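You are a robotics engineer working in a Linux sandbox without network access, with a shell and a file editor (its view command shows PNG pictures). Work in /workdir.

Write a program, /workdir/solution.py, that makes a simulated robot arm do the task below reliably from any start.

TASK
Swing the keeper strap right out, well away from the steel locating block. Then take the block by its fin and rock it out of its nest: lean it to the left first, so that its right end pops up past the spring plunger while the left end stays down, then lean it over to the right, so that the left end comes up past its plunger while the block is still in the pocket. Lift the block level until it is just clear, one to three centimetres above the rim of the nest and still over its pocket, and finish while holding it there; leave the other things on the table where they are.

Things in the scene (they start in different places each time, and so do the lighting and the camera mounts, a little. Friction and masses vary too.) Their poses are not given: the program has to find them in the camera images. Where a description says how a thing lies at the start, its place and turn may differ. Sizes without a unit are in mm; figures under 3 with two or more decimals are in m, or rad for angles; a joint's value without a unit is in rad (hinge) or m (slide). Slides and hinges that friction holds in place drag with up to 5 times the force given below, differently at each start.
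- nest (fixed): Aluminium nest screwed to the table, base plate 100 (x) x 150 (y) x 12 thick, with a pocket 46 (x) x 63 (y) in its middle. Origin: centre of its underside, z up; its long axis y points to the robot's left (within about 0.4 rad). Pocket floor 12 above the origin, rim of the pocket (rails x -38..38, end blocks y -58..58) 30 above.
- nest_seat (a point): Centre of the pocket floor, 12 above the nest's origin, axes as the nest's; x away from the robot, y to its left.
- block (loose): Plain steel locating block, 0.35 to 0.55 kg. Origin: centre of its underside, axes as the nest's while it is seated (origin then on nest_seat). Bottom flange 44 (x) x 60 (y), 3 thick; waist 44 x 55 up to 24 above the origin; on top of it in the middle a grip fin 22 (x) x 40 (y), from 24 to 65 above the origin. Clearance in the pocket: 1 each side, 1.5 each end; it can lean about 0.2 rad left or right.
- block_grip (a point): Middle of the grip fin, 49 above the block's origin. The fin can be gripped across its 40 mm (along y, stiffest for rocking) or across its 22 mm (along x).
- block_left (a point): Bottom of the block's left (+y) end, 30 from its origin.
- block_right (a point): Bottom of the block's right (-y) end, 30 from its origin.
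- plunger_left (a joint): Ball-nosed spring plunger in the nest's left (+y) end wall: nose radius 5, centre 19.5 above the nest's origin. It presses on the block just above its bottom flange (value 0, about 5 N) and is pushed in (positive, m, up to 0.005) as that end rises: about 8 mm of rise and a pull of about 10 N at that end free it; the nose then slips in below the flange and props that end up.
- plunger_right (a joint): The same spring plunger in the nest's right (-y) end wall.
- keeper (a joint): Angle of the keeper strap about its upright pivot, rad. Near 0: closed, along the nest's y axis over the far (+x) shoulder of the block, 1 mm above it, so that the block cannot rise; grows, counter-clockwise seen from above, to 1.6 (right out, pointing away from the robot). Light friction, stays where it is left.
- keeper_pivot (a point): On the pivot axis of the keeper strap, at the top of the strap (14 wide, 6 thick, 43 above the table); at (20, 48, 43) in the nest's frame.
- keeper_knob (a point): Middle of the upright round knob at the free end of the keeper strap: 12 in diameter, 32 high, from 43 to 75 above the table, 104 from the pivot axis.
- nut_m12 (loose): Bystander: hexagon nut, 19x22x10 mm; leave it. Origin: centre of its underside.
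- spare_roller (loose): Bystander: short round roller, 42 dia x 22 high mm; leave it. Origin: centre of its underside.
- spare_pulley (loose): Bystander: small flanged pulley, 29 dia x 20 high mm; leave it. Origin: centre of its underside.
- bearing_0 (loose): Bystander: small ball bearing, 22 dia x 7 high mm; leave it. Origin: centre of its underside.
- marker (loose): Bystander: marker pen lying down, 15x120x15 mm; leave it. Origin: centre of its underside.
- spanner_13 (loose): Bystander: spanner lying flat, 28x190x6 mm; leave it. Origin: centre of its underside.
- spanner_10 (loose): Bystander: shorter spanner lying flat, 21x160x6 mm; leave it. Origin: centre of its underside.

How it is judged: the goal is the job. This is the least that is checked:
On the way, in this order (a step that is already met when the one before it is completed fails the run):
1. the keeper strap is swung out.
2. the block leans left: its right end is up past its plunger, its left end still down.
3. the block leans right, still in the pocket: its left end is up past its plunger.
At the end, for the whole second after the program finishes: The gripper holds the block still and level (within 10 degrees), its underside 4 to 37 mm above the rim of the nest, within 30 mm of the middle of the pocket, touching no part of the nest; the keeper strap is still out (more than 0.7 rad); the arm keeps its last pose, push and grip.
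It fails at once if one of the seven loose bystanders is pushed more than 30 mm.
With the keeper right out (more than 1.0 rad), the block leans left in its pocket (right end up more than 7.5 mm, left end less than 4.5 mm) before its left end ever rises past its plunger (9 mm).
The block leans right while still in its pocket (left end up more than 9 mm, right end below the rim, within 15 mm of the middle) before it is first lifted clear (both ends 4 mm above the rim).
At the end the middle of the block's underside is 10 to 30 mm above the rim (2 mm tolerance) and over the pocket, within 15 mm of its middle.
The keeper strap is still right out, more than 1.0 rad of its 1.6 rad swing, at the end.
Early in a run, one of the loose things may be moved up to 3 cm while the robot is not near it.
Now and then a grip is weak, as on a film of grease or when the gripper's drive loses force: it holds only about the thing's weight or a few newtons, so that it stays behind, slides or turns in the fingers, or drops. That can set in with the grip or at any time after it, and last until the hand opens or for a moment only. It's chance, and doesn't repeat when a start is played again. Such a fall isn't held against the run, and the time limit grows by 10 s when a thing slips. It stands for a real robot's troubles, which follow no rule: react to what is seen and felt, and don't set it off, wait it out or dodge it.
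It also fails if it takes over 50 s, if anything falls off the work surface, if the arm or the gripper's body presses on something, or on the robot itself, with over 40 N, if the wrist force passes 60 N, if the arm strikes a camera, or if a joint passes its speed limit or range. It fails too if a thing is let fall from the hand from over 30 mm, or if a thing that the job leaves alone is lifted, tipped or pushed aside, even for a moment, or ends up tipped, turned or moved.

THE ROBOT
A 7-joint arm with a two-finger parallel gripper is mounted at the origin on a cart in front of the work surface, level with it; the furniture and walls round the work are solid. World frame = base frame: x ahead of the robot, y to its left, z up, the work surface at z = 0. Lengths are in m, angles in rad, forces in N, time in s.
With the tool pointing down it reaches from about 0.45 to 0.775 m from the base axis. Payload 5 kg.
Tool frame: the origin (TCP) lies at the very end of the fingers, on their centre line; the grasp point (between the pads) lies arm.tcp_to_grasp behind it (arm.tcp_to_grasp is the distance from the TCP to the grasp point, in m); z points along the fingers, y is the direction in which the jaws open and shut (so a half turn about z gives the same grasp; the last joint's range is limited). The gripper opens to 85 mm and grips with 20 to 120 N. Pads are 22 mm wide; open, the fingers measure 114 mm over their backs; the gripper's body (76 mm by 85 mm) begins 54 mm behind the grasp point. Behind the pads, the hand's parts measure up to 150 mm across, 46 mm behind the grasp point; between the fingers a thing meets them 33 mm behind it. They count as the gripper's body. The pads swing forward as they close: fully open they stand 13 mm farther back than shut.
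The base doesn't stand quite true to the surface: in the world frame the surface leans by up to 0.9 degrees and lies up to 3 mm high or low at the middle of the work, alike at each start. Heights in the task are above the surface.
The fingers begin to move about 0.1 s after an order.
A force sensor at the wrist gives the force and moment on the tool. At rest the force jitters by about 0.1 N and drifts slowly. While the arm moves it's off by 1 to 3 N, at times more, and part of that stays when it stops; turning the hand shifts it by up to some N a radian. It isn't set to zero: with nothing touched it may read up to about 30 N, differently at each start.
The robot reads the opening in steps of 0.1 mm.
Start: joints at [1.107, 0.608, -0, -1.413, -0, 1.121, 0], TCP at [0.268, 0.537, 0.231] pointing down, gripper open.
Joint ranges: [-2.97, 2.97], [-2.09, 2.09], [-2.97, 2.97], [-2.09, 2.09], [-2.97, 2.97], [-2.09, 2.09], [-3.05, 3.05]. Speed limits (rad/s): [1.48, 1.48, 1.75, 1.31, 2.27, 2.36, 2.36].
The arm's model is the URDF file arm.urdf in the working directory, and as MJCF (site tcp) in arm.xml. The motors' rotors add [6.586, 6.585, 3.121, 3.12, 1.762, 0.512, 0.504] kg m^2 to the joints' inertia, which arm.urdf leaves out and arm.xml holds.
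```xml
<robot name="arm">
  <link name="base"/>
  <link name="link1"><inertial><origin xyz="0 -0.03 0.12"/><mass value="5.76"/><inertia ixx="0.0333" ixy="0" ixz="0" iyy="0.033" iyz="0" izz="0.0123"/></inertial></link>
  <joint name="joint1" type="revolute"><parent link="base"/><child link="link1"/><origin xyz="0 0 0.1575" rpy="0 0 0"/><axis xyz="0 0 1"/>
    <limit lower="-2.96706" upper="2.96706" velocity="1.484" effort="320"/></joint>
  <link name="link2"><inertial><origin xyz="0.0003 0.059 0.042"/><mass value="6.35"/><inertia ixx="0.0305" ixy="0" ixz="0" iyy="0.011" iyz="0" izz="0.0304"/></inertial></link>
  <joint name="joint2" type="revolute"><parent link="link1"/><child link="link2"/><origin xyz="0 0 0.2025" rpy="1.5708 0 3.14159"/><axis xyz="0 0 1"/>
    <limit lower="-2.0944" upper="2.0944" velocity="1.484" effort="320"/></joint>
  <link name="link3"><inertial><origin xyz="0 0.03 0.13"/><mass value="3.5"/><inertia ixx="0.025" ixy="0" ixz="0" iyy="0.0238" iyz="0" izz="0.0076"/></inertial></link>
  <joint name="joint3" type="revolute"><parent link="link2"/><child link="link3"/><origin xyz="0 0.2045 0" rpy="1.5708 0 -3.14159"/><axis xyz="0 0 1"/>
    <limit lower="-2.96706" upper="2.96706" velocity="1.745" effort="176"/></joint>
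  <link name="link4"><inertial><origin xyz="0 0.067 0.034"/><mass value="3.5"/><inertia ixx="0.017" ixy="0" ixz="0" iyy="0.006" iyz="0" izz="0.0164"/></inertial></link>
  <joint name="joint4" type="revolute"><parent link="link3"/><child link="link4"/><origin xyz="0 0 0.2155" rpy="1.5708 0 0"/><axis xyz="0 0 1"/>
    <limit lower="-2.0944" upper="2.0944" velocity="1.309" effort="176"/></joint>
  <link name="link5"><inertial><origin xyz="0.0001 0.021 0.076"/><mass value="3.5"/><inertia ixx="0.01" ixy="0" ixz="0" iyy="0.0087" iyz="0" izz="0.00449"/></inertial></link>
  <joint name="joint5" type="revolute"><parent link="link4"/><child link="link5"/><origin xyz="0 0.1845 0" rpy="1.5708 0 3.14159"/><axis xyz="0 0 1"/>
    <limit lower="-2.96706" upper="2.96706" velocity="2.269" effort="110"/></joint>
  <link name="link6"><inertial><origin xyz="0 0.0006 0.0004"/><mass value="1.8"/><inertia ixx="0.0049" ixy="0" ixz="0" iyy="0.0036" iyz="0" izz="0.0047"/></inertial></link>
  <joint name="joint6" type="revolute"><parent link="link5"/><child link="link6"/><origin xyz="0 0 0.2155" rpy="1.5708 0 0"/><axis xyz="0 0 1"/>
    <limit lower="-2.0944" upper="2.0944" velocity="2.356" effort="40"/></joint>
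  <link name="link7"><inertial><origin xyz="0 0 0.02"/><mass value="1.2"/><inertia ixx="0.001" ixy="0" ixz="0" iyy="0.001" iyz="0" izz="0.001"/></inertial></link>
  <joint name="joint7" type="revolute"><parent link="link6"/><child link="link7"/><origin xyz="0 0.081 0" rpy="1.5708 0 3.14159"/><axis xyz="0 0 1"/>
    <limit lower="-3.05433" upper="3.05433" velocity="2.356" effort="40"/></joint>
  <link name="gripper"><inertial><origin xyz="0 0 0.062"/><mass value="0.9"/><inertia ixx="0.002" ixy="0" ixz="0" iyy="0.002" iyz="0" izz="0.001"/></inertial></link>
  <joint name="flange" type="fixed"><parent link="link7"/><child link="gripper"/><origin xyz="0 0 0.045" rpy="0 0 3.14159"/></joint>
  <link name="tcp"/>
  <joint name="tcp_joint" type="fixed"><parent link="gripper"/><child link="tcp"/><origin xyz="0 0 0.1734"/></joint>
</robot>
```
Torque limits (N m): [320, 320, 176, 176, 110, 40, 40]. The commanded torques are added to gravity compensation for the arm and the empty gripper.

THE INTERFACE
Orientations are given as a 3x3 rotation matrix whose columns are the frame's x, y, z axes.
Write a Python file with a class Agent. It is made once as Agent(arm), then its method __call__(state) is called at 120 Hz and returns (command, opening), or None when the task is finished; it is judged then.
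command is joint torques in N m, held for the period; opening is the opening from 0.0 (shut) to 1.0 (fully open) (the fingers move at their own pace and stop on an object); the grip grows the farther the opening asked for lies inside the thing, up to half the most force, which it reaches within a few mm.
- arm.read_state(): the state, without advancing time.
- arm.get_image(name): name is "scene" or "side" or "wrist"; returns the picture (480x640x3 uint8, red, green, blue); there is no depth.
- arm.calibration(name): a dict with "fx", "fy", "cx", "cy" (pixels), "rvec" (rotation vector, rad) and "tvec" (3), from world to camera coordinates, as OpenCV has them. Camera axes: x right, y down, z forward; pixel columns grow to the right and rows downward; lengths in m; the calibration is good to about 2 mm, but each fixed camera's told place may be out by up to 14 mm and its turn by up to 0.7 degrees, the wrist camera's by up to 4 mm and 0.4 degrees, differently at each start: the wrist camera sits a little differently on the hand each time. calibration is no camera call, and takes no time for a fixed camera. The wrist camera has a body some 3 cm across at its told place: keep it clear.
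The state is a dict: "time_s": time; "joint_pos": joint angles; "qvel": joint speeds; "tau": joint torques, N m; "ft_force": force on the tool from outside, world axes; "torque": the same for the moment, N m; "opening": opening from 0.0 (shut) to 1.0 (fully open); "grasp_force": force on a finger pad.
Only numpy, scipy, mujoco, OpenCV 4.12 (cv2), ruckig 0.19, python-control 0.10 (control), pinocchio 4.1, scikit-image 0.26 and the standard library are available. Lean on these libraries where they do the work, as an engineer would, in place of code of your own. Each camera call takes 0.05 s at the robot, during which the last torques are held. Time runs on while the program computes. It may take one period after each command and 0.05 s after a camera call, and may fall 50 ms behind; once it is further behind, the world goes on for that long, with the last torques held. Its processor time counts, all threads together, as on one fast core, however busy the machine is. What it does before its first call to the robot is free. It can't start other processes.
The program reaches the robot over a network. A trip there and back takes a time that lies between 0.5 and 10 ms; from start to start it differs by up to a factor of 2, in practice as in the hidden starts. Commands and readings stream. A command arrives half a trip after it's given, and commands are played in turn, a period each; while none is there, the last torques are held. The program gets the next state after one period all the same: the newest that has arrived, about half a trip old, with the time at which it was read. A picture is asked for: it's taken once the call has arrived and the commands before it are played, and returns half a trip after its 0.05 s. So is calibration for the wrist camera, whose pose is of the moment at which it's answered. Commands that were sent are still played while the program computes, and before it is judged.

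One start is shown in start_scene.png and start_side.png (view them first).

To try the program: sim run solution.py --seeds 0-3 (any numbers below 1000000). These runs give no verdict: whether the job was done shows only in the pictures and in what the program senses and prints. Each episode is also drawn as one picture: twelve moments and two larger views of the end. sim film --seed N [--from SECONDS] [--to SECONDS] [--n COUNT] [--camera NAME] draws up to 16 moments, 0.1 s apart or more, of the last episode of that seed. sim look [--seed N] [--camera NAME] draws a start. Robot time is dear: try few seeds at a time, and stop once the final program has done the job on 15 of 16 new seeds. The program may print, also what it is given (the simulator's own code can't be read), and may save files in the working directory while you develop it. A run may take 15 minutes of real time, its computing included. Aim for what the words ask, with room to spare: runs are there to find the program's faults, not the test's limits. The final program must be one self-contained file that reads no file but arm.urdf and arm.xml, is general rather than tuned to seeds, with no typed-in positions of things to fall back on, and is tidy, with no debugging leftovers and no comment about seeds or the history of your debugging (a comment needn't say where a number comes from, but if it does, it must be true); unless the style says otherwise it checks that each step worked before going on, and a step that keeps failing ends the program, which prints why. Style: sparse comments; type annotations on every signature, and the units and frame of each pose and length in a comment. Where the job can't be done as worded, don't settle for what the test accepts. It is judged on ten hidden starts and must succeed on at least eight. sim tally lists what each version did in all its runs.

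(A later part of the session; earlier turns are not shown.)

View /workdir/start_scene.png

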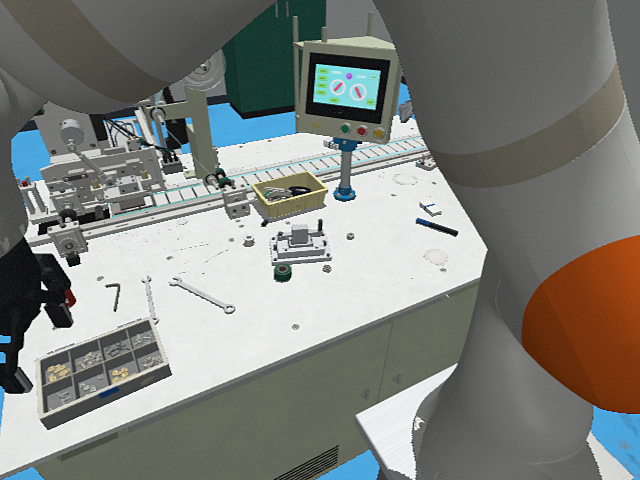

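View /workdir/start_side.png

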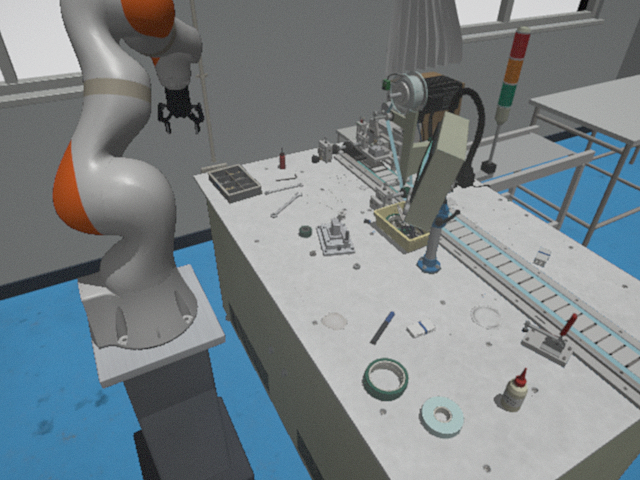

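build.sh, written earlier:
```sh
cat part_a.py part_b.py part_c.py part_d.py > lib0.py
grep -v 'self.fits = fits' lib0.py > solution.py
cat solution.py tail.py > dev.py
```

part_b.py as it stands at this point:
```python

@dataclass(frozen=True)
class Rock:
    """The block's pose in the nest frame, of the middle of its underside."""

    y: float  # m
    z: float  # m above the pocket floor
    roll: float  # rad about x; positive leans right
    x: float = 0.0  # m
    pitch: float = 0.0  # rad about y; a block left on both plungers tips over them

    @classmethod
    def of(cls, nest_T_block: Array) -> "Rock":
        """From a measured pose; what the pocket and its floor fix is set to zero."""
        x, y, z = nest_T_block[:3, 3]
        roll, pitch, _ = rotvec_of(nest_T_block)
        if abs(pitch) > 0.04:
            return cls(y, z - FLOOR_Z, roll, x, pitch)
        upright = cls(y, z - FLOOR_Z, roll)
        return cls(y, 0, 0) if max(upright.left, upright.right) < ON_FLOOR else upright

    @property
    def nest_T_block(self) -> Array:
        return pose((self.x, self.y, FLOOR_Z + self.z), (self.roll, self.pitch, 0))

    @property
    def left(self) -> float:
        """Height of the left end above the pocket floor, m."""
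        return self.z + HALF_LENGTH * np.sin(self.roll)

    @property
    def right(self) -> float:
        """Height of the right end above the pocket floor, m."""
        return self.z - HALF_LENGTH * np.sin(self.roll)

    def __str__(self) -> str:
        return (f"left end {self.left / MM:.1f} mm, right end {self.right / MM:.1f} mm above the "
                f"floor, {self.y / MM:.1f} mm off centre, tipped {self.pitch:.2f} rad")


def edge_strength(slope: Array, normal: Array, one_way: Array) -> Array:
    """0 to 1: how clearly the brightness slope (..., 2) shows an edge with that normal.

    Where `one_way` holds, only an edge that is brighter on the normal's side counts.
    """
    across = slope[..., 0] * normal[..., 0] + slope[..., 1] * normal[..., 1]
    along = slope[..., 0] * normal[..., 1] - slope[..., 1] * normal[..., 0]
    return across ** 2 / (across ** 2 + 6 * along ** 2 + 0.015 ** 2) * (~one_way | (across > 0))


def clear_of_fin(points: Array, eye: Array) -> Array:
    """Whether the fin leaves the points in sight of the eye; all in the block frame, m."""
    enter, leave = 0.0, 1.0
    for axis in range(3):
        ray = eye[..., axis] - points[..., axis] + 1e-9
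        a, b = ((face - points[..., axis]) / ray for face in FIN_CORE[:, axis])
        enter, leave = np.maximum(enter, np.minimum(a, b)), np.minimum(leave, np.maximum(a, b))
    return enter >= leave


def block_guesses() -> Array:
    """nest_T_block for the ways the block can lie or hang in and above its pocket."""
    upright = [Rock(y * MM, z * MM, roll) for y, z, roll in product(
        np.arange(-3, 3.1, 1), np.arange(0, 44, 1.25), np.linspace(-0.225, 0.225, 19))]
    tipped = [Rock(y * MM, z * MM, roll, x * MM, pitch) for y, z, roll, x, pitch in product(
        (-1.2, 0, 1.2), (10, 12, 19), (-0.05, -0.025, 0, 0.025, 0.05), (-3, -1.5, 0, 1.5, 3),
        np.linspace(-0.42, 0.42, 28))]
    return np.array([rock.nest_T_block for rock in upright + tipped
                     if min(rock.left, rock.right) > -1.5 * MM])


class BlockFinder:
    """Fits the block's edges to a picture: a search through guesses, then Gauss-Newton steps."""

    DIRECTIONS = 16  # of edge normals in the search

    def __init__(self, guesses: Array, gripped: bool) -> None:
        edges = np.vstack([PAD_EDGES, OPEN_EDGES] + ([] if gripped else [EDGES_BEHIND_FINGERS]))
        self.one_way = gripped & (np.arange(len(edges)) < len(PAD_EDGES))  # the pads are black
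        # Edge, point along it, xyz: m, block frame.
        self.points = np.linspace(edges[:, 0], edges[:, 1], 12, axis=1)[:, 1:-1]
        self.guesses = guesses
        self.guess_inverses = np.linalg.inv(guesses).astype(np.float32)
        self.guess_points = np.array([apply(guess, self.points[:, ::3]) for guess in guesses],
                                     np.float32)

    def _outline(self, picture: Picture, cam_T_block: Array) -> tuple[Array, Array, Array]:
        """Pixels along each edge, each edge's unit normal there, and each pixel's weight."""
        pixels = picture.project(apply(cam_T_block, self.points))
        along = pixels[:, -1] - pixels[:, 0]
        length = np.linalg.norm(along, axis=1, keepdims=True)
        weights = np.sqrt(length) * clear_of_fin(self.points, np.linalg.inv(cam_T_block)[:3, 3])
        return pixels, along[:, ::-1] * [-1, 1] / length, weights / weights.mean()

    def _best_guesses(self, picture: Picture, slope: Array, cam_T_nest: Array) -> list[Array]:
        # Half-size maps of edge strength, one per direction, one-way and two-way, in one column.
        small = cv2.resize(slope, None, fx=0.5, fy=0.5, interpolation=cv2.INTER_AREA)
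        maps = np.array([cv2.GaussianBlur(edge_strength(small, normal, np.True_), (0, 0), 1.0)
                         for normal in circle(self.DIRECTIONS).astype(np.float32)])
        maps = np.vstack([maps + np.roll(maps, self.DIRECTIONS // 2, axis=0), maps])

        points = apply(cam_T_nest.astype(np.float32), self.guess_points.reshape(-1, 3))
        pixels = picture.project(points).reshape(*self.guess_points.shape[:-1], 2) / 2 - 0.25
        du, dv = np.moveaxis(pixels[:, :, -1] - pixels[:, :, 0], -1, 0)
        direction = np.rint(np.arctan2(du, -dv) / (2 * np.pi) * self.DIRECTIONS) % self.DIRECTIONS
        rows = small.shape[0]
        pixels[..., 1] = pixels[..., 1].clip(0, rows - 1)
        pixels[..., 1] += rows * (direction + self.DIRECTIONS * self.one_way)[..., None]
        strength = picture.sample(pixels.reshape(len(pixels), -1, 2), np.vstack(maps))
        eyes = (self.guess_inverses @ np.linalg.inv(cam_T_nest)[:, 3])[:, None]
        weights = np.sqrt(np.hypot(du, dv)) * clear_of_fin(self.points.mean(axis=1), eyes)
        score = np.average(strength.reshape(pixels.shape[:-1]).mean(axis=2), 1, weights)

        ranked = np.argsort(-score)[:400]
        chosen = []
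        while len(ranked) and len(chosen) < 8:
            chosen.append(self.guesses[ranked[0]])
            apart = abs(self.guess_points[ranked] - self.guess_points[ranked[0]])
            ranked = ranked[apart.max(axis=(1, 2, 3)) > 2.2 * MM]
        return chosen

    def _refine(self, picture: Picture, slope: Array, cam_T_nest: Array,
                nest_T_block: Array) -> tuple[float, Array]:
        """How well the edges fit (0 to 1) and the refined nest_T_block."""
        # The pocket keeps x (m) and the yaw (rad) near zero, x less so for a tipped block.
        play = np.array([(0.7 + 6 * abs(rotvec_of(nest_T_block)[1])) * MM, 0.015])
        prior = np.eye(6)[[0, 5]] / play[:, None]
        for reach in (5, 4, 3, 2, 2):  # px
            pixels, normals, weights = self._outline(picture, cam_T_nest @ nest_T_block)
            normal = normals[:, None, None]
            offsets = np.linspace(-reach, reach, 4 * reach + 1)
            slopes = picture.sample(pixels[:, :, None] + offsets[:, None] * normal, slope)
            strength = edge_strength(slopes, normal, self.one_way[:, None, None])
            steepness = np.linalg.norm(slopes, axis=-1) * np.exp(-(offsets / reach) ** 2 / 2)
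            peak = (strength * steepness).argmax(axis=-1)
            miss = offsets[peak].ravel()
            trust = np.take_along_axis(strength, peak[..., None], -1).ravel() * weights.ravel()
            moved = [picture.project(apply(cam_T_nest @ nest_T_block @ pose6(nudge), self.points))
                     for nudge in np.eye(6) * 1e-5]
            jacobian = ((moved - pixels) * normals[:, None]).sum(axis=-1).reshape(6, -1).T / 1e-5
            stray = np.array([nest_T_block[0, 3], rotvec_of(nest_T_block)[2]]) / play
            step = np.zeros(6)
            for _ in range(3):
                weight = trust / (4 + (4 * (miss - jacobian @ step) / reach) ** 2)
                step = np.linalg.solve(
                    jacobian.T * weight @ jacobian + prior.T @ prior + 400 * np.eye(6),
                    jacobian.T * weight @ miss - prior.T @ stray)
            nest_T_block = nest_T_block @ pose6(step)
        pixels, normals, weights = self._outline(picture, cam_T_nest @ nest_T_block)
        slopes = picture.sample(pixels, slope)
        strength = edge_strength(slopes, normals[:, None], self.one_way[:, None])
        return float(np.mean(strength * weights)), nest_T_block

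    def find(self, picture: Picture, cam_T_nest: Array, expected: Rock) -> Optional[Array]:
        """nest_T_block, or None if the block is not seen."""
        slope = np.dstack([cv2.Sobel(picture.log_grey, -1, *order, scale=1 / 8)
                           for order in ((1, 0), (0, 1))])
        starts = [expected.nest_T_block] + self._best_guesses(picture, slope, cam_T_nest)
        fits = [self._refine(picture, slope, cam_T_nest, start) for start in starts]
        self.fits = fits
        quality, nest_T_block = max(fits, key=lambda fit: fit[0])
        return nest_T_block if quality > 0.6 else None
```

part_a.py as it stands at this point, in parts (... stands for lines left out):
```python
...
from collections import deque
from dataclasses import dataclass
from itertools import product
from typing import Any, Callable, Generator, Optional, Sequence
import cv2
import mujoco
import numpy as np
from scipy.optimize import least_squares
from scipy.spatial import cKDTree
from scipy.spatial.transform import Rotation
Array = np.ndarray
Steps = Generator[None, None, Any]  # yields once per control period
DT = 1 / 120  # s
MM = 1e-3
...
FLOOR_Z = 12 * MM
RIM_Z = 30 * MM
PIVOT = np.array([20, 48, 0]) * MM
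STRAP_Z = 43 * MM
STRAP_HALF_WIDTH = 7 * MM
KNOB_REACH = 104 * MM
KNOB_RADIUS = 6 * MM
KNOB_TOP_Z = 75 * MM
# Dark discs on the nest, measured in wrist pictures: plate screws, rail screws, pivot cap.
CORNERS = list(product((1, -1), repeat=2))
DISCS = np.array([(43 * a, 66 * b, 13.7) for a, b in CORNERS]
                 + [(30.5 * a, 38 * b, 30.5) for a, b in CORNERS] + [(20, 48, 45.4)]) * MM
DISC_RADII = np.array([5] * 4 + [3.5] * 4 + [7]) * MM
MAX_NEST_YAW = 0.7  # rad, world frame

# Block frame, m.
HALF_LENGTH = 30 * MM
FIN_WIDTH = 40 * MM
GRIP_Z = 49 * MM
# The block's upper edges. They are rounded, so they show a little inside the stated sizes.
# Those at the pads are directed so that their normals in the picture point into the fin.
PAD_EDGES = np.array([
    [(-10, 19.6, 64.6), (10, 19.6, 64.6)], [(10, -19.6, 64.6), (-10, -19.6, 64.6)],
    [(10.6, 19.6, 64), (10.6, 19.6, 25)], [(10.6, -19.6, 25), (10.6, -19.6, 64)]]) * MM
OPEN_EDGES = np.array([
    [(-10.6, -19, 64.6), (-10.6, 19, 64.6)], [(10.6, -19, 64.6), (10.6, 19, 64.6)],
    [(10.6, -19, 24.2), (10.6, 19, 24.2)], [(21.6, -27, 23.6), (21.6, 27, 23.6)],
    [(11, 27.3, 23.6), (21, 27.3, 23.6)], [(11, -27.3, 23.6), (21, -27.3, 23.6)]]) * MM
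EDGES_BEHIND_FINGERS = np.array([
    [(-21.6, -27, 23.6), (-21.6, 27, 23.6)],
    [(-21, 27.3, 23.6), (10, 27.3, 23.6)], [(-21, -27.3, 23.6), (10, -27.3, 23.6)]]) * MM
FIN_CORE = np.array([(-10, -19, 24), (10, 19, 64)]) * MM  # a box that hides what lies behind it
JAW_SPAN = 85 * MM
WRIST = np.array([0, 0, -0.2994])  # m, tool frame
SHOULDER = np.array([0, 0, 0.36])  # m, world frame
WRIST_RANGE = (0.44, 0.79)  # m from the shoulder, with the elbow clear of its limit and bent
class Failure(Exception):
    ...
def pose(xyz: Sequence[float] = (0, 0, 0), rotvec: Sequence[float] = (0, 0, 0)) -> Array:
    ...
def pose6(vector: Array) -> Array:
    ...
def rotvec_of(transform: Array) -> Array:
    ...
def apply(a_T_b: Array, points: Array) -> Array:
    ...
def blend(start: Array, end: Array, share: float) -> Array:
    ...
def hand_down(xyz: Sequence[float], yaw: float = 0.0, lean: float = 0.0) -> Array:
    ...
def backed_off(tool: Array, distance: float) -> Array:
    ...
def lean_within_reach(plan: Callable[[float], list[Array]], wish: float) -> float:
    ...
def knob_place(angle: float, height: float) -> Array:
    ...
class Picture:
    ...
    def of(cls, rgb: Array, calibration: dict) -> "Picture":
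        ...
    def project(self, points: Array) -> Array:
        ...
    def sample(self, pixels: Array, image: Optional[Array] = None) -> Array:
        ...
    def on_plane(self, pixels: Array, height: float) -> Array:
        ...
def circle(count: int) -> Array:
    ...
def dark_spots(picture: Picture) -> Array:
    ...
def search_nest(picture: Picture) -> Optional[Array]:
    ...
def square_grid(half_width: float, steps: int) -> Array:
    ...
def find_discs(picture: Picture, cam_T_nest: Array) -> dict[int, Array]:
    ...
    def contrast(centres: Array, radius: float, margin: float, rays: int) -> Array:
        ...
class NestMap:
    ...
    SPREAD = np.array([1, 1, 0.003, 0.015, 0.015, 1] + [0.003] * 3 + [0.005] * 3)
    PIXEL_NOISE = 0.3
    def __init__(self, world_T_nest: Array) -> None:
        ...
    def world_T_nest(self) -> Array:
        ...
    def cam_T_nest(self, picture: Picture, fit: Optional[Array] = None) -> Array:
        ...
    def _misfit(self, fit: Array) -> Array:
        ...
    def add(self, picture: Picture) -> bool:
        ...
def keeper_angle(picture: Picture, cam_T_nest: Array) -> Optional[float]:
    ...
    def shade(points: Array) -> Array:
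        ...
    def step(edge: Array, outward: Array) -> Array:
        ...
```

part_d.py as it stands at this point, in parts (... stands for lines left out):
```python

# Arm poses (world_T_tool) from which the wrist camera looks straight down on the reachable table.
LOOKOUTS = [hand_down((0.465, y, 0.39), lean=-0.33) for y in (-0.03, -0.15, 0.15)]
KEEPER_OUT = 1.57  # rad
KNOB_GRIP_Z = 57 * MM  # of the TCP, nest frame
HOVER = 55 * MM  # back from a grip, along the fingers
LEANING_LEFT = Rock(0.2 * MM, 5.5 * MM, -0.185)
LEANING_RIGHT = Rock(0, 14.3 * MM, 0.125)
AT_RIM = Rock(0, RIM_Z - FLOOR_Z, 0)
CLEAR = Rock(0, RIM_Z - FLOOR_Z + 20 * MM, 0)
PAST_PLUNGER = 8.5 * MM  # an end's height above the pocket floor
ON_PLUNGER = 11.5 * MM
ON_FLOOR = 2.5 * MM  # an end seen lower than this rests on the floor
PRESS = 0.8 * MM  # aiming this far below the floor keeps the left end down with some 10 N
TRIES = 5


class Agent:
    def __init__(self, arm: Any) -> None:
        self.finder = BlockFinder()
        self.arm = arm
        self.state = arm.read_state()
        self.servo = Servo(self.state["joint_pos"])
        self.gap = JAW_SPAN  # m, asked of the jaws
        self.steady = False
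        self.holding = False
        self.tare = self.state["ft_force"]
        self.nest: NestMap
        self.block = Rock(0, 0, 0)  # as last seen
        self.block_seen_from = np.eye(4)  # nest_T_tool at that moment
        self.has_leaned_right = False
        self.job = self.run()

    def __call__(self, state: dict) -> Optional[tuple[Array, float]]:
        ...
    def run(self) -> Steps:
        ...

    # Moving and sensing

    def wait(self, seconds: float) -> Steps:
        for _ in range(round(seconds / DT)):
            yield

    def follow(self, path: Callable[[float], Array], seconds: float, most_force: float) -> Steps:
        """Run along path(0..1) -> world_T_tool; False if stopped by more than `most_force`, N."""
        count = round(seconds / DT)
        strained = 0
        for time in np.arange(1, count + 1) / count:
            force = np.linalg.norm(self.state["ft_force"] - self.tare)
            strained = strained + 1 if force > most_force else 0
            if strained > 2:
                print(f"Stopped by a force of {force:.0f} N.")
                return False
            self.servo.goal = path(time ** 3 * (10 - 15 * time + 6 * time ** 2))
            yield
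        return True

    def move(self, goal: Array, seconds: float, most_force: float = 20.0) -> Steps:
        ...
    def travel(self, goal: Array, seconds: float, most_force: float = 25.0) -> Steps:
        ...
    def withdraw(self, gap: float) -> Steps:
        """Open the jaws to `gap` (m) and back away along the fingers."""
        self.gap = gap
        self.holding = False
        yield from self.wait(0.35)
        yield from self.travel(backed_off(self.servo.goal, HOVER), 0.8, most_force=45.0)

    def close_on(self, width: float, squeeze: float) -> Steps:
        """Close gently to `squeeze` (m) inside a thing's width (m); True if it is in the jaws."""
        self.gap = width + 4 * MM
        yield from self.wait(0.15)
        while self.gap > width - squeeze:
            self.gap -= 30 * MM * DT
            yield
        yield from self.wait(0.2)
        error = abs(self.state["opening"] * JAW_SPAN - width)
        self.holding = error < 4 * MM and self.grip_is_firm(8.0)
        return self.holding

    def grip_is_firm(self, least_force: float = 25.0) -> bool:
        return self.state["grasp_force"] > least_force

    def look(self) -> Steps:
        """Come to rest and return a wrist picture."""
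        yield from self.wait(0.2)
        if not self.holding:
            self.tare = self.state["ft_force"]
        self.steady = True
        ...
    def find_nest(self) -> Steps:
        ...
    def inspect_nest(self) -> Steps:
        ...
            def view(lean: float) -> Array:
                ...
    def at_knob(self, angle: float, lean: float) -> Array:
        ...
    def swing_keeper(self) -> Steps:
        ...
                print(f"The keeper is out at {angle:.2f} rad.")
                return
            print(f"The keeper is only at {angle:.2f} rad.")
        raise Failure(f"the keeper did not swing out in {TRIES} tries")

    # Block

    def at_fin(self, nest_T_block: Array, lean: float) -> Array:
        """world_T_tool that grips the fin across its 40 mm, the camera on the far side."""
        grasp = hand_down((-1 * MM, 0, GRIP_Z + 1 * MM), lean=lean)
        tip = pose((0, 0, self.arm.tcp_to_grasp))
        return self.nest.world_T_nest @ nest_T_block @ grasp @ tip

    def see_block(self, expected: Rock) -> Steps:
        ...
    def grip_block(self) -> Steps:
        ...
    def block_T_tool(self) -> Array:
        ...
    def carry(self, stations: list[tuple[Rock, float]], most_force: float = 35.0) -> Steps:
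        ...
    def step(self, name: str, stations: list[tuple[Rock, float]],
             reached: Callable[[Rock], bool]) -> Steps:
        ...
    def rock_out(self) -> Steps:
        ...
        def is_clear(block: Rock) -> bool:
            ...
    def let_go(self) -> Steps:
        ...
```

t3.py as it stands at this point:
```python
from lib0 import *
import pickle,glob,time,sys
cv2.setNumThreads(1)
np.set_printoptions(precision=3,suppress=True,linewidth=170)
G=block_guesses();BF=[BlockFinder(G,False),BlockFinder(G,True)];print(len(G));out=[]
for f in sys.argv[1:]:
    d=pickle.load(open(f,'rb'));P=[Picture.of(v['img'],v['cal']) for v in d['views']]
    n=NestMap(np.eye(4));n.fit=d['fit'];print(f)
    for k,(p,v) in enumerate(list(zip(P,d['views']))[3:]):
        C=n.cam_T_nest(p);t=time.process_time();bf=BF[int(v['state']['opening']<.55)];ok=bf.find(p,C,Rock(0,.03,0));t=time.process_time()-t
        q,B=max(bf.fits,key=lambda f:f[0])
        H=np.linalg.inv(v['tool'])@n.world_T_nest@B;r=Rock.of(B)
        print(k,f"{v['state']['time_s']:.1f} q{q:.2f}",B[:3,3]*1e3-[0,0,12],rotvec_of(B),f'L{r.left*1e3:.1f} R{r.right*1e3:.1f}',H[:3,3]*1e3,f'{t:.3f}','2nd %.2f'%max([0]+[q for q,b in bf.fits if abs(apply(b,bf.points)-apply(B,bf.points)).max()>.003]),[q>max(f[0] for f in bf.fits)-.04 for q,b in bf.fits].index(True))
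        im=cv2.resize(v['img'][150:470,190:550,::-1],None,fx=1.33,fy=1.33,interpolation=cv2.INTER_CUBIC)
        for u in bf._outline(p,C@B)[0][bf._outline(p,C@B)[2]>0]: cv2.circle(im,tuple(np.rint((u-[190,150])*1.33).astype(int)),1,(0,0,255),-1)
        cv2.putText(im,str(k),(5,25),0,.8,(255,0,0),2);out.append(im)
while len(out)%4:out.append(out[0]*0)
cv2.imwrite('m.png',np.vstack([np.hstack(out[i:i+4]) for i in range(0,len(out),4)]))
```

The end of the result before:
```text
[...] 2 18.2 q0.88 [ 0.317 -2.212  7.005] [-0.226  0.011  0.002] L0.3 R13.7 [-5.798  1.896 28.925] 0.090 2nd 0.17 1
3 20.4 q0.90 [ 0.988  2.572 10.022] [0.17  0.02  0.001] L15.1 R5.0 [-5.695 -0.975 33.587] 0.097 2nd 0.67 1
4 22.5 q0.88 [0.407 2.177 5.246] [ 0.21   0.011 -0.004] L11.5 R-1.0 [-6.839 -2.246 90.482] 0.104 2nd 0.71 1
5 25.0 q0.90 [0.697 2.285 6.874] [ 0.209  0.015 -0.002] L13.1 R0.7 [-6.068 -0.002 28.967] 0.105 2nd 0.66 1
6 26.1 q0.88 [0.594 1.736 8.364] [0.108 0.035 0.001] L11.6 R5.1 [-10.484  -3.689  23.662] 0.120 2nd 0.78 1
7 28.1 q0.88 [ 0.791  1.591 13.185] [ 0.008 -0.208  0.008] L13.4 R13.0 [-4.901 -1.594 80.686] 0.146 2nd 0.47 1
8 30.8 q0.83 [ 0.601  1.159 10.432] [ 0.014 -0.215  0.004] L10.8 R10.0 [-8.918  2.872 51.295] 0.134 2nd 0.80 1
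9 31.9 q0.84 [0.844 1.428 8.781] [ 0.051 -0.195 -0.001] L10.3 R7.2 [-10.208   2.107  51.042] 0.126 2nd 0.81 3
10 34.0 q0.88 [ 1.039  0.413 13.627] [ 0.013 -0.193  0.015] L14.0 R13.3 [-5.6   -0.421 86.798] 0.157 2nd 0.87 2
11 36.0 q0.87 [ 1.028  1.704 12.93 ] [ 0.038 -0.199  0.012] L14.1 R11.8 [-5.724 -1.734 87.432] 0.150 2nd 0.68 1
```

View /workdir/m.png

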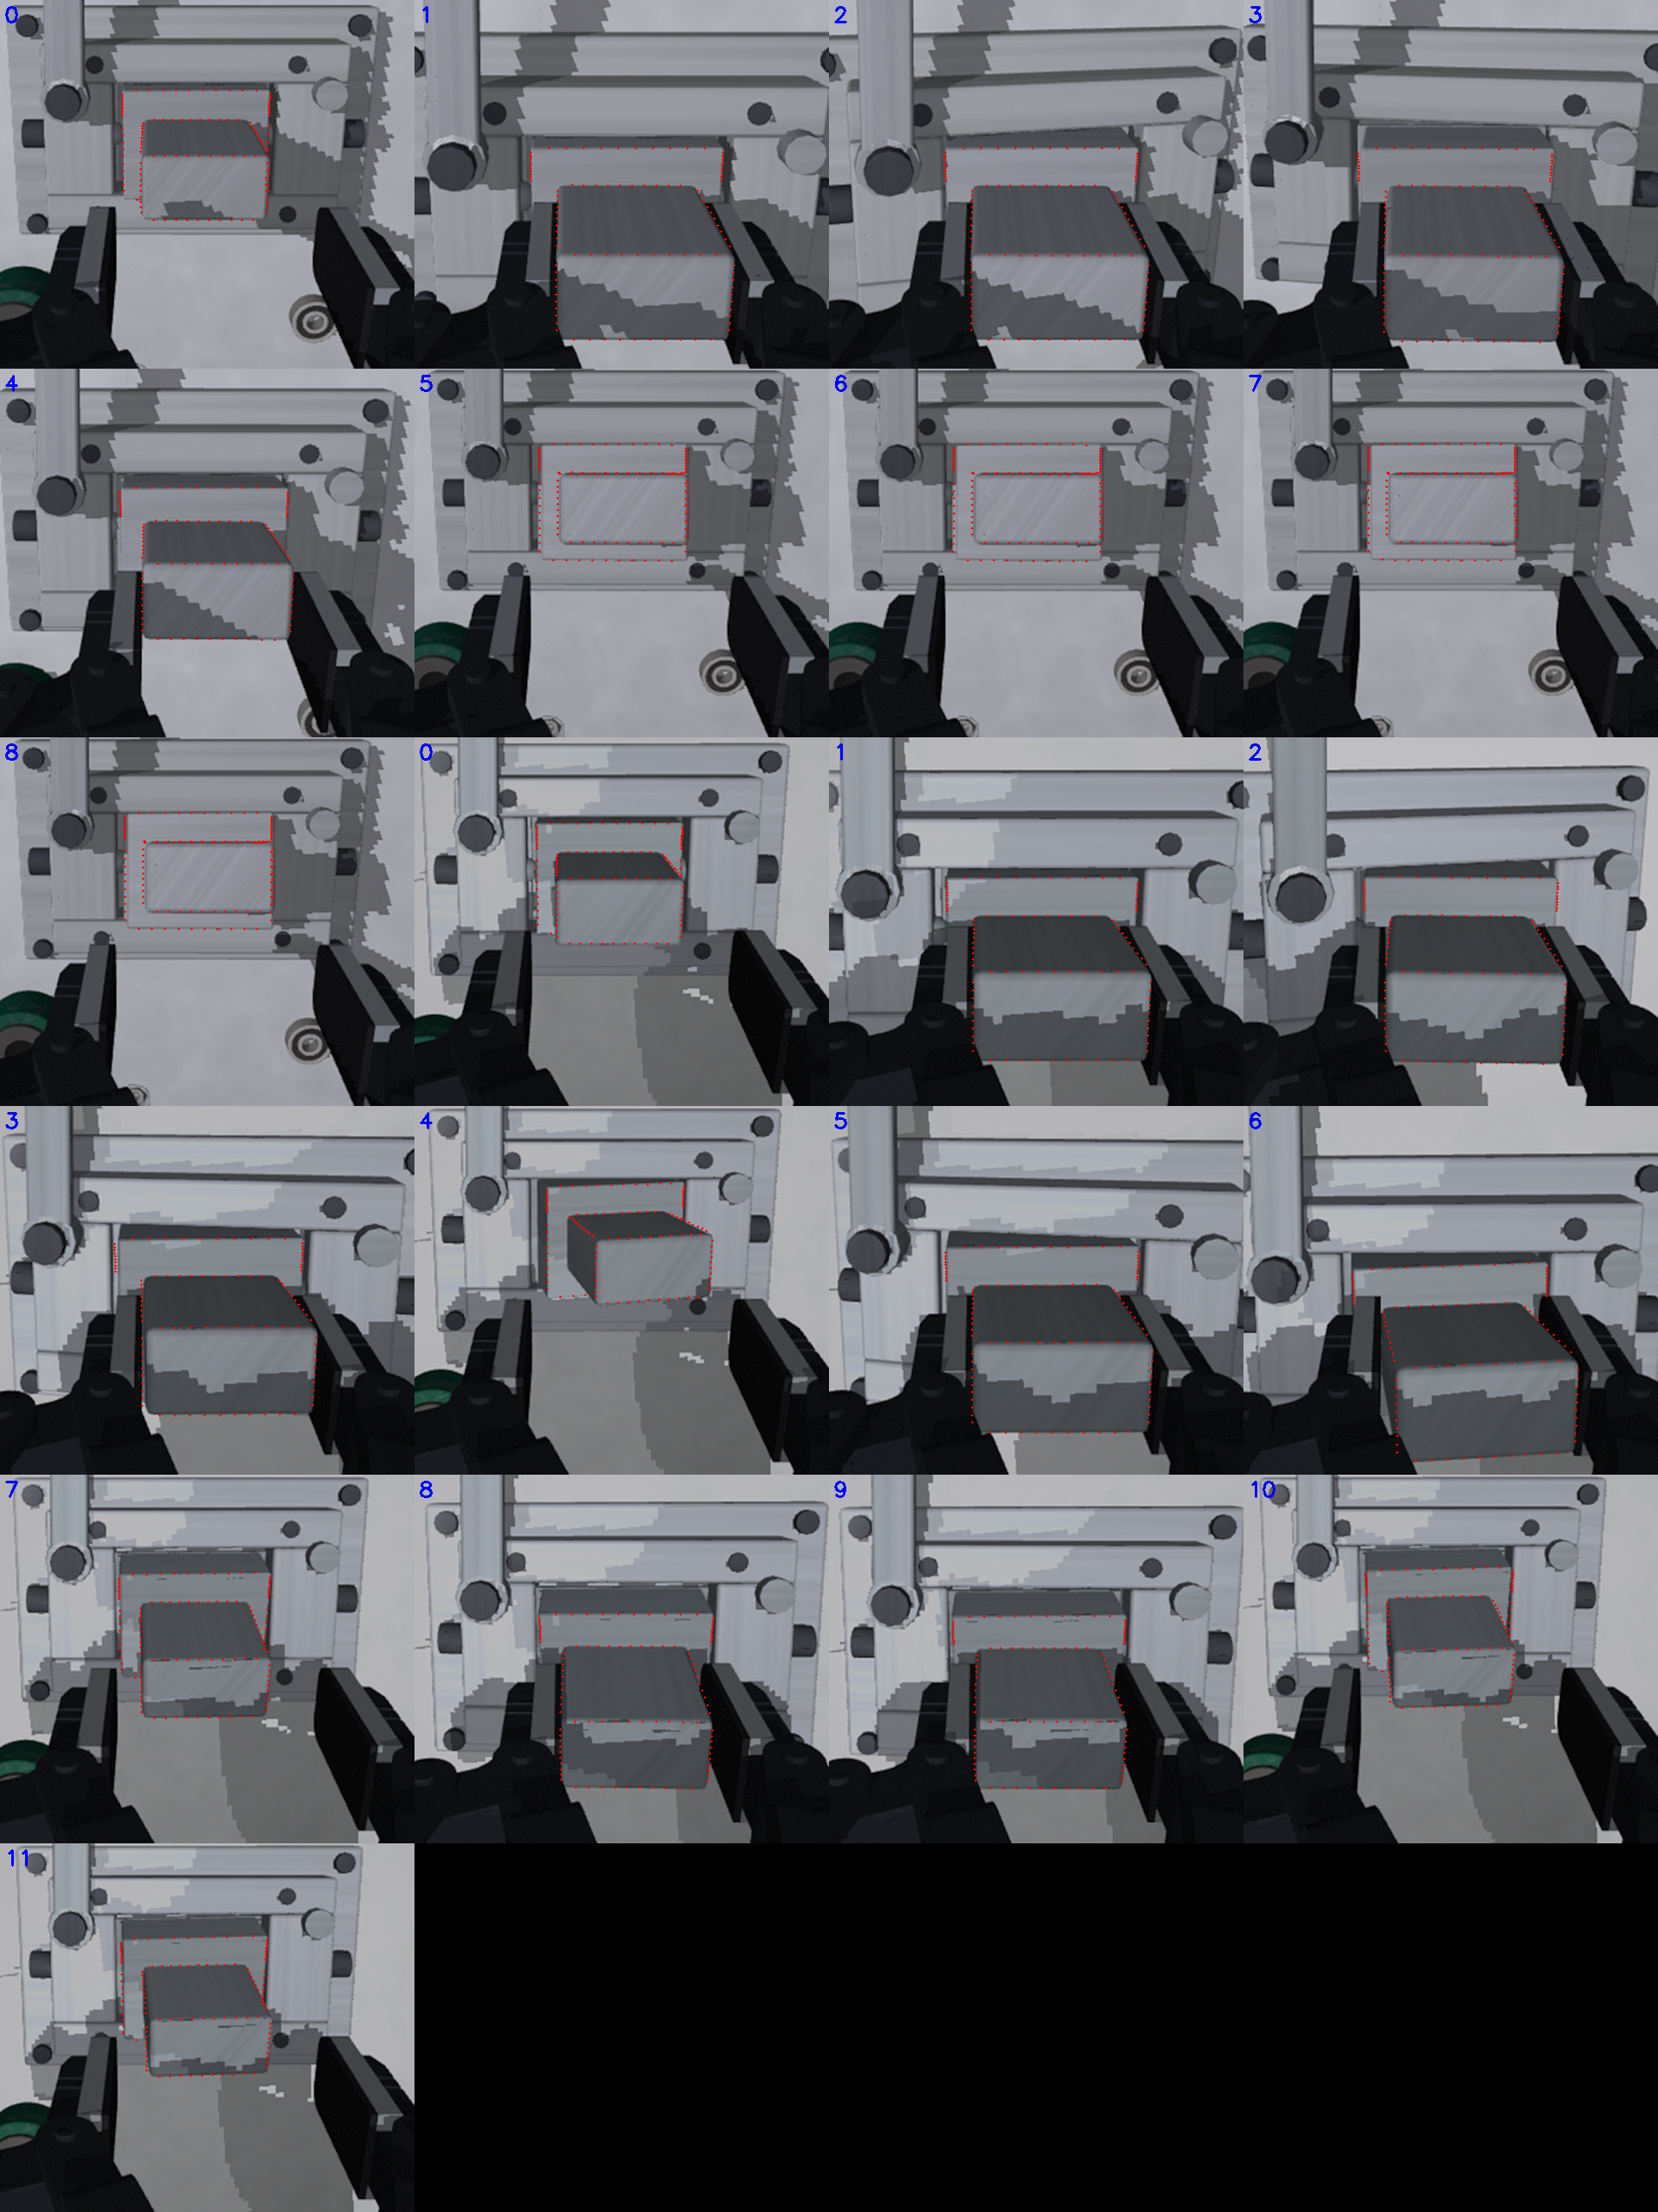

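```bash
cd /workdir; python3 - <<'E'
s=open('part_b.py').read()
s=s.replace('''        if abs(pitch) > 0.04:
            return cls(y, z - FLOOR_Z, roll, x, pitch)
        upright = cls(y, z - FLOOR_Z, roll)
        return cls(y, 0, 0) if max(upright.left, upright.right) < ON_FLOOR else upright
''','''        seen = cls(y, z - FLOOR_Z, roll, x, pitch)
        if max(seen.left, seen.right) < UNDER_PLUNGER:
            return cls(y, 0, 0)
        return seen if abs(pitch) > 0.04 else cls(y, seen.z, roll)
''').replace('(10, 12, 19)','(11, 13.5, 19)')
s=s.replace('''    def find(self, picture: Picture, cam_T_nest: Array, expected: Rock) -> Optional[Array]:
        """nest_T_block, or None if the block is not seen."""''','''    def find(self, picture: Picture, cam_T_nest: Array, expected: Rock) -> Steps:
        """Returns nest_T_block, or None if it is not seen. Yields so that the arm stays servoed."""''')
s=s.replace('''        fits = [self._refine(picture, slope, cam_T_nest, start) for start in starts]
''','''        fits = []
        for start in starts:
            yield
            fits.append(self._refine(picture, slope, cam_T_nest, start))
''')
open('part_b.py','w').write(s)
s=open('part_a.py').read()
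s=s.replace('''# Block frame, m.
''','''# Heights of an end of the block above the pocket floor, m.
UNDER_PLUNGER = 4.5 * MM  # below this the plunger pushes the end back down
PAST_PLUNGER = 8.5 * MM
ON_PLUNGER = 12 * MM

# Block frame, m.
''')
open('part_a.py','w').write(s)

s=open('part_d.py').read()
a=s.index('PAST_PLUNGER = 8.5');b=s.index('TRIES = 5')
s=s[:a]+'''PRESS = 0.7 * MM  # aiming this far below the floor keeps the left end down with some 8 N
FIRM_GRIP = 40.0  # N on a pad
'''+s[b:]
s=s.replace('''        self.finder = BlockFinder()
''','''        guesses = block_guesses()
        self.finders = {gripped: BlockFinder(guesses, gripped) for gripped in (False, True)}
''')
s=s.replace('''        self.block_seen_from = np.eye(4)  # nest_T_tool at that moment
''','''        self.nest_T_tool = np.eye(4)  # at that moment
        self.tool_T_block = np.eye(4)  # at that moment, just as measured
''')
a=s.index('    def follow(');b=s.index('    def move(')
s=s[:a]+'''    def follow(self, path: Callable[[float], Array], seconds: float, most_force: float,
               least_grip: float = -np.inf) -> Steps:
        """Run along path(0..1) -> world_T_tool; False if stopped by the wrist or pad force, N."""
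        count = round(seconds / DT)
        strained = 0
        for time in np.arange(1, count + 1) / count:
            force = np.linalg.norm(self.state["ft_force"] - self.tare)
            grip = self.state["grasp_force"]
            strained = strained + 1 if force > most_force or grip < least_grip else 0
            if strained > 2:
                print(f"Stopped with {force:.0f} N on the wrist and {grip:.0f} N on the pads.")
                return False
            self.servo.goal = path(time ** 3 * (10 - 15 * time + 6 * time ** 2))
            yield
        return True

'''+s[b:]
s=s.replace('''        """Open the jaws to `gap` (m) and back away along the fingers."""
''','''        """Stop pushing, open the jaws to `gap` (m) and back away along the fingers."""
        yield from self.move(self.servo.tool_pose(self.state["joint_pos"]), 0.15, np.inf)
''').replace('yield from self.wait(0.35)','yield from self.wait(0.3)')
s=s.replace('''error < 4 * MM and self.grip_is_firm(8.0)''','''error < 4 * MM and self.state["grasp_force"] > 8.0''')
s=s.replace('''    def grip_is_firm(self, least_force: float = 25.0) -> bool:
        return self.state["grasp_force"] > least_force

''','')
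a=s.index('    def at_fin(')
s=s[:a]+'''    def at_fin(self, block: Rock, lean: float) -> Array:
        """world_T_tool that grips the fin across its 40 mm, the camera on the far side."""
        grasp = hand_down((-1 * MM, 0, GRIP_Z + 1 * MM), lean=lean)
        tip = pose((0, 0, self.arm.tcp_to_grasp))
        return self.nest.world_T_nest @ block.nest_T_block @ grasp @ tip

    def lean_at_fin(self, blocks: list[Rock], wish: float) -> float:
        return lean_within_reach(lambda lean: [backed_off(self.at_fin(block, lean), distance)
                                               for block in blocks for distance in (0, HOVER)], wish)

    def see_block(self, expected: Rock) -> Steps:
        """Update self.block from a picture; False if the block is not seen."""
        picture = yield from self.look()
        world_T_tool = self.servo.tool_pose(self.state["joint_pos"])
        if not self.holding:
            self.nest.add(picture)
            yield
        self.nest_T_tool = np.linalg.inv(self.nest.world_T_nest) @ world_T_tool
        found = yield from self.finders[self.holding].find(
            picture, self.nest.cam_T_nest(picture), expected)
        if found is None:
            print("The block is not in sight.")
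            self.block = expected
            return False
        self.block = Rock.of(found)
        self.tool_T_block = np.linalg.inv(self.nest_T_tool) @ found
        return True

    def grip_block(self) -> Steps:
        """Find the block from above and take it by its fin, however it lies."""
        self.gap = FIN_WIDTH + 14 * MM
        # Leaning towards the robot keeps the camera and wrist clear of the furniture.
        lean = self.lean_at_fin([LEANING_LEFT, LEANING_RIGHT], -0.15)
        level = Rock(0, min(self.block.z, ON_PLUNGER), 0)
        for view in (level, Rock(0, ON_PLUNGER, 0.1), Rock(10 * MM, ON_PLUNGER, 0, x=10 * MM)):
            yield from self.travel(backed_off(self.at_fin(view, lean), HOVER), 0.6)
            if (yield from self.see_block(self.block)):
                break
        else:
            raise Failure("the block cannot be found in its nest")
        wish = -0.15 - max(self.block.pitch, 0) / 2
        lean = self.lean_at_fin([self.block, LEANING_LEFT, LEANING_RIGHT], wish)
        grip = self.at_fin(self.block, lean)
        if self.block.z > 0:
            yield from self.travel(backed_off(grip, HOVER), 0.7)
        if not ((yield from self.move(grip, 1.0, most_force=15.0))
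                and (yield from self.close_on(FIN_WIDTH, 7 * MM))):
            print("The fin is not held.")
            return False
        return (yield from self.see_block(self.block))

    def carry(self, stations: list[tuple[Rock, float]], most_force: float,
              least_grip: float = -np.inf) -> Steps:
        """Take the block through (pose, seconds) stations, unless a force stops it."""
        block_T_tool = np.linalg.inv(self.block.nest_T_block) @ self.nest_T_tool
        for rock, seconds in stations:
            start = self.servo.goal @ np.linalg.inv(block_T_tool)
            goal = self.nest.world_T_nest @ rock.nest_T_block
            if not (yield from self.follow(lambda u: blend(start, goal, u) @ block_T_tool,
                                           seconds, most_force, least_grip)):
                return

    def step(self, name: str, stations: list[tuple[Rock, float]],
             reached: Callable[[Rock], bool]) -> Steps:
        """Carry the block; True if it is then seen where it should be, still firmly held."""
        before = self.tool_T_block
        yield from self.carry(stations, most_force=30.0, least_grip=FIRM_GRIP)
        if not (yield from self.see_block(stations[-1][0])):
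            return False
        shift = self.tool_T_block @ np.linalg.inv(before)
        firm = (np.linalg.norm(shift[:3, 3]) < 2 * MM and np.linalg.norm(rotvec_of(shift)) < 0.05
                and self.state["grasp_force"] > FIRM_GRIP)
        print(f"{name}: {self.block}{'' if firm else '; the grip has given way'}.")
        return firm and reached(self.block)

    def rock_out(self) -> Steps:
        """Do what remains of the job with the fin in the jaws; False if a step goes wrong."""
        if max(self.block.left, self.block.right) < PAST_PLUNGER:
            self.has_leaned_right = False
            pressed = Rock(LEANING_LEFT.y, LEANING_LEFT.z - PRESS, LEANING_LEFT.roll)
            stations = [(Rock(0, -PRESS, 0), 0.3), (pressed, 1.6), (LEANING_LEFT, 0.2)]
            if not (yield from self.step("Lean left", stations, leans_left)):
                return False
        if not self.has_leaned_right or min(self.block.left, self.block.right) < PAST_PLUNGER:
            if not (yield from self.step("Lean right", [(LEANING_RIGHT, 2.0)], leans_right)):
                return False
            self.has_leaned_right = True
        levelling = 0.9 + 2 * abs(self.block.pitch)
        return ((yield from self.step("Lift", [(AT_RIM, levelling), (CLEAR, 0.9)], is_clear))
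                and (yield from self.step("Hold", [(CLEAR, 0.3)], is_clear)))

    def let_go(self) -> Steps:
        """Lower the block onto its plungers if it is above them, release it and back away."""
        drop = min(self.block.left, self.block.right) - ON_PLUNGER
        if self.holding and drop > 3 * MM:
            lowered = Rock(0, self.block.z - drop, self.block.roll, pitch=self.block.pitch)
            yield from self.carry([(lowered, 0.4 + 30 * drop)], most_force=10.0)
            self.block = lowered
        yield from self.withdraw(FIN_WIDTH + 16 * MM)
'''
s=s.replace('''

class Agent:''','''

def leans_left(block: Rock) -> bool:
    return block.right > PAST_PLUNGER and block.left < 3 * MM


def leans_right(block: Rock) -> bool:
    return block.roll > 0.07 and PAST_PLUNGER < block.right < AT_RIM.z - 3 * MM


def is_clear(block: Rock) -> bool:
    off = np.linalg.norm([block.x, block.y, block.z - CLEAR.z])
    return off < 6 * MM and np.hypot(block.roll, block.pitch) < 0.08


class Agent:''')
open('part_d.py','w').write(s)
s=open('t3.py').read()
s=s.replace("ok=bf.find(p,C,Rock(0,.03,0))","list(bf.find(p,C,Rock(0,.03,0)))");open('t3.py','w').write(s)
E
sh build.sh
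(cat dev.py; echo 'FAULTS=[("Lean left",0.2,40.5),("Lift",1.7,40.3)]'; cat fault.py) > f1.py
(cat dev.py; echo 'FAULTS=[("Lean right",0.2,39.9),("Lift",1.0,39.9)]'; cat fault.py) > f2.py
sim run f1.py --seeds 36; sim run f2.py --seeds 11
```

```text
seed 36: ran (40.34 s, 0.74 s of it while the program computed)
  peaks (forces smoothed over 0.04 s; joint_speed as a share of its limit): {'wrist_N': 9.07, 'joint_speed': 0.71}
  printed:
    The keeper is out at 1.56 rad.
      [fault Lean left 16.7 ]
    Lean left: left end 0.4 mm, right end 13.9 mm above the floor, -2.6 mm off centre, tipped 0.00 rad.
    Lean right: left end 13.8 mm, right end 4.4 mm above the floor, 1.7 mm off centre, tipped 0.00 rad; the grip has given way.
    Lean right: left end 18.1 mm, right end 10.1 mm above the floor, 2.0 mm off centre, tipped 0.00 rad.
      [fault Lift 30.5 ]
    Lift: left end 13.4 mm, right end 15.2 mm above the floor, -1.8 mm off centre, tipped 0.07 rad; the grip has given way.
    Lift: left end 37.1 mm, right end 37.2 mm above the floor, -0.2 mm off centre, tipped 0.00 rad.
    Hold: left end 37.5 mm, right end 37.4 mm above the floor, 0.1 mm off centre, tipped 0.00 rad.
    Holding the block clear: left end 37.5 mm, right end 37.4 mm above the floor, 0.1 mm off centre, tipped 0.00 rad.
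    data/r_15846_2234.pkl
seed 36 drawn, picture: /workdir/pics/film_12_36.png
1 run
seed 11: ran (30.66 s, 0.53 s of it while the program computed)
  peaks (forces smoothed over 0.04 s; joint_speed as a share of its limit): {'wrist_N': 11.66, 'joint_speed': 0.71}
  printed:
    The keeper is out at 1.55 rad.
    Lean left: left end 0.2 mm, right end 11.2 mm above the floor, -0.2 mm off centre, tipped 0.00 rad.
      [fault Lean right 18.9 ]
    Lean right: left end 19.7 mm, right end 12.1 mm above the floor, 0.7 mm off centre, tipped 0.00 rad.
      [fault Lift 22.1 ]
    Stopped with 6 N on the wrist and 6 N on the pads.
    Lift: left end 19.2 mm, right end 11.2 mm above the floor, 1.5 mm off centre, tipped 0.00 rad.
    Lift: left end 36.4 mm, right end 35.4 mm above the floor, 0.7 mm off centre, tipped 0.00 rad.
    Hold: left end 37.6 mm, right end 37.7 mm above the floor, -0.3 mm off centre, tipped 0.00 rad.
    Holding the block clear: left end 37.6 mm, right end 37.7 mm above the floor, -0.3 mm off centre, tipped 0.00 rad.
    data/r_15920_2253.pkl
seed 11 drawn, picture: /workdir/pics/film_13_11.png
1 run
```

```bash
cd /workdir; sed -i 's/Rock(0, 14.3 \* MM, 0.125)/Rock(0, 14.7 * MM, 0.125)/' part_d.py; sh build.sh
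(cat dev.py; echo 'FAULTS=[("Hold",0.0,44.0)]'; cat fault.py; cat <<'E'
_C=Agent
class Agent(_C):
    def __call__(s,st):
        r=_C.__call__(s,st)
        if r is not None and 8.0<st['time_s']<10 and s.gap<.02: r=(r[0],.55)
        return r
E
) > f3.py; sim run f3.py --seeds 44
```

View /workdir/pics/film_12_36.png

```text
seed 44: ran (39.41 s, 0.46 s of it while the program computed)
  peaks (forces smoothed over 0.04 s; joint_speed as a share of its limit): {'wrist_N': 10.89, 'joint_speed': 0.71}
  printed:
    The keeper is only at 0.96 rad.
    The keeper is out at 1.55 rad.
    Lean left: left end -0.2 mm, right end 11.1 mm above the floor, -0.4 mm off centre, tipped 0.00 rad.
    Lean right: left end 18.3 mm, right end 10.6 mm above the floor, 1.1 mm off centre, tipped 0.00 rad.
    Lift: left end 37.7 mm, right end 38.0 mm above the floor, 0.1 mm off centre, tipped 0.00 rad.
      [fault Hold 29.3 ]
    Hold: left end 15.6 mm, right end 14.5 mm above the floor, 0.9 mm off centre, tipped -0.05 rad; the grip has given way.
    Lift: left end 37.6 mm, right end 37.8 mm above the floor, 0.1 mm off centre, tipped 0.00 rad.
    Hold: left end 37.8 mm, right end 37.7 mm above the floor, 0.4 mm off centre, tipped 0.00 rad.
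    Holding the block clear: left end 37.8 mm, right end 37.7 mm above the floor, 0.4 mm off centre, tipped 0.00 rad.
    data/r_16005_2298.pkl
seed 44 drawn, picture: /workdir/pics/film_14_44.png
1 run
```

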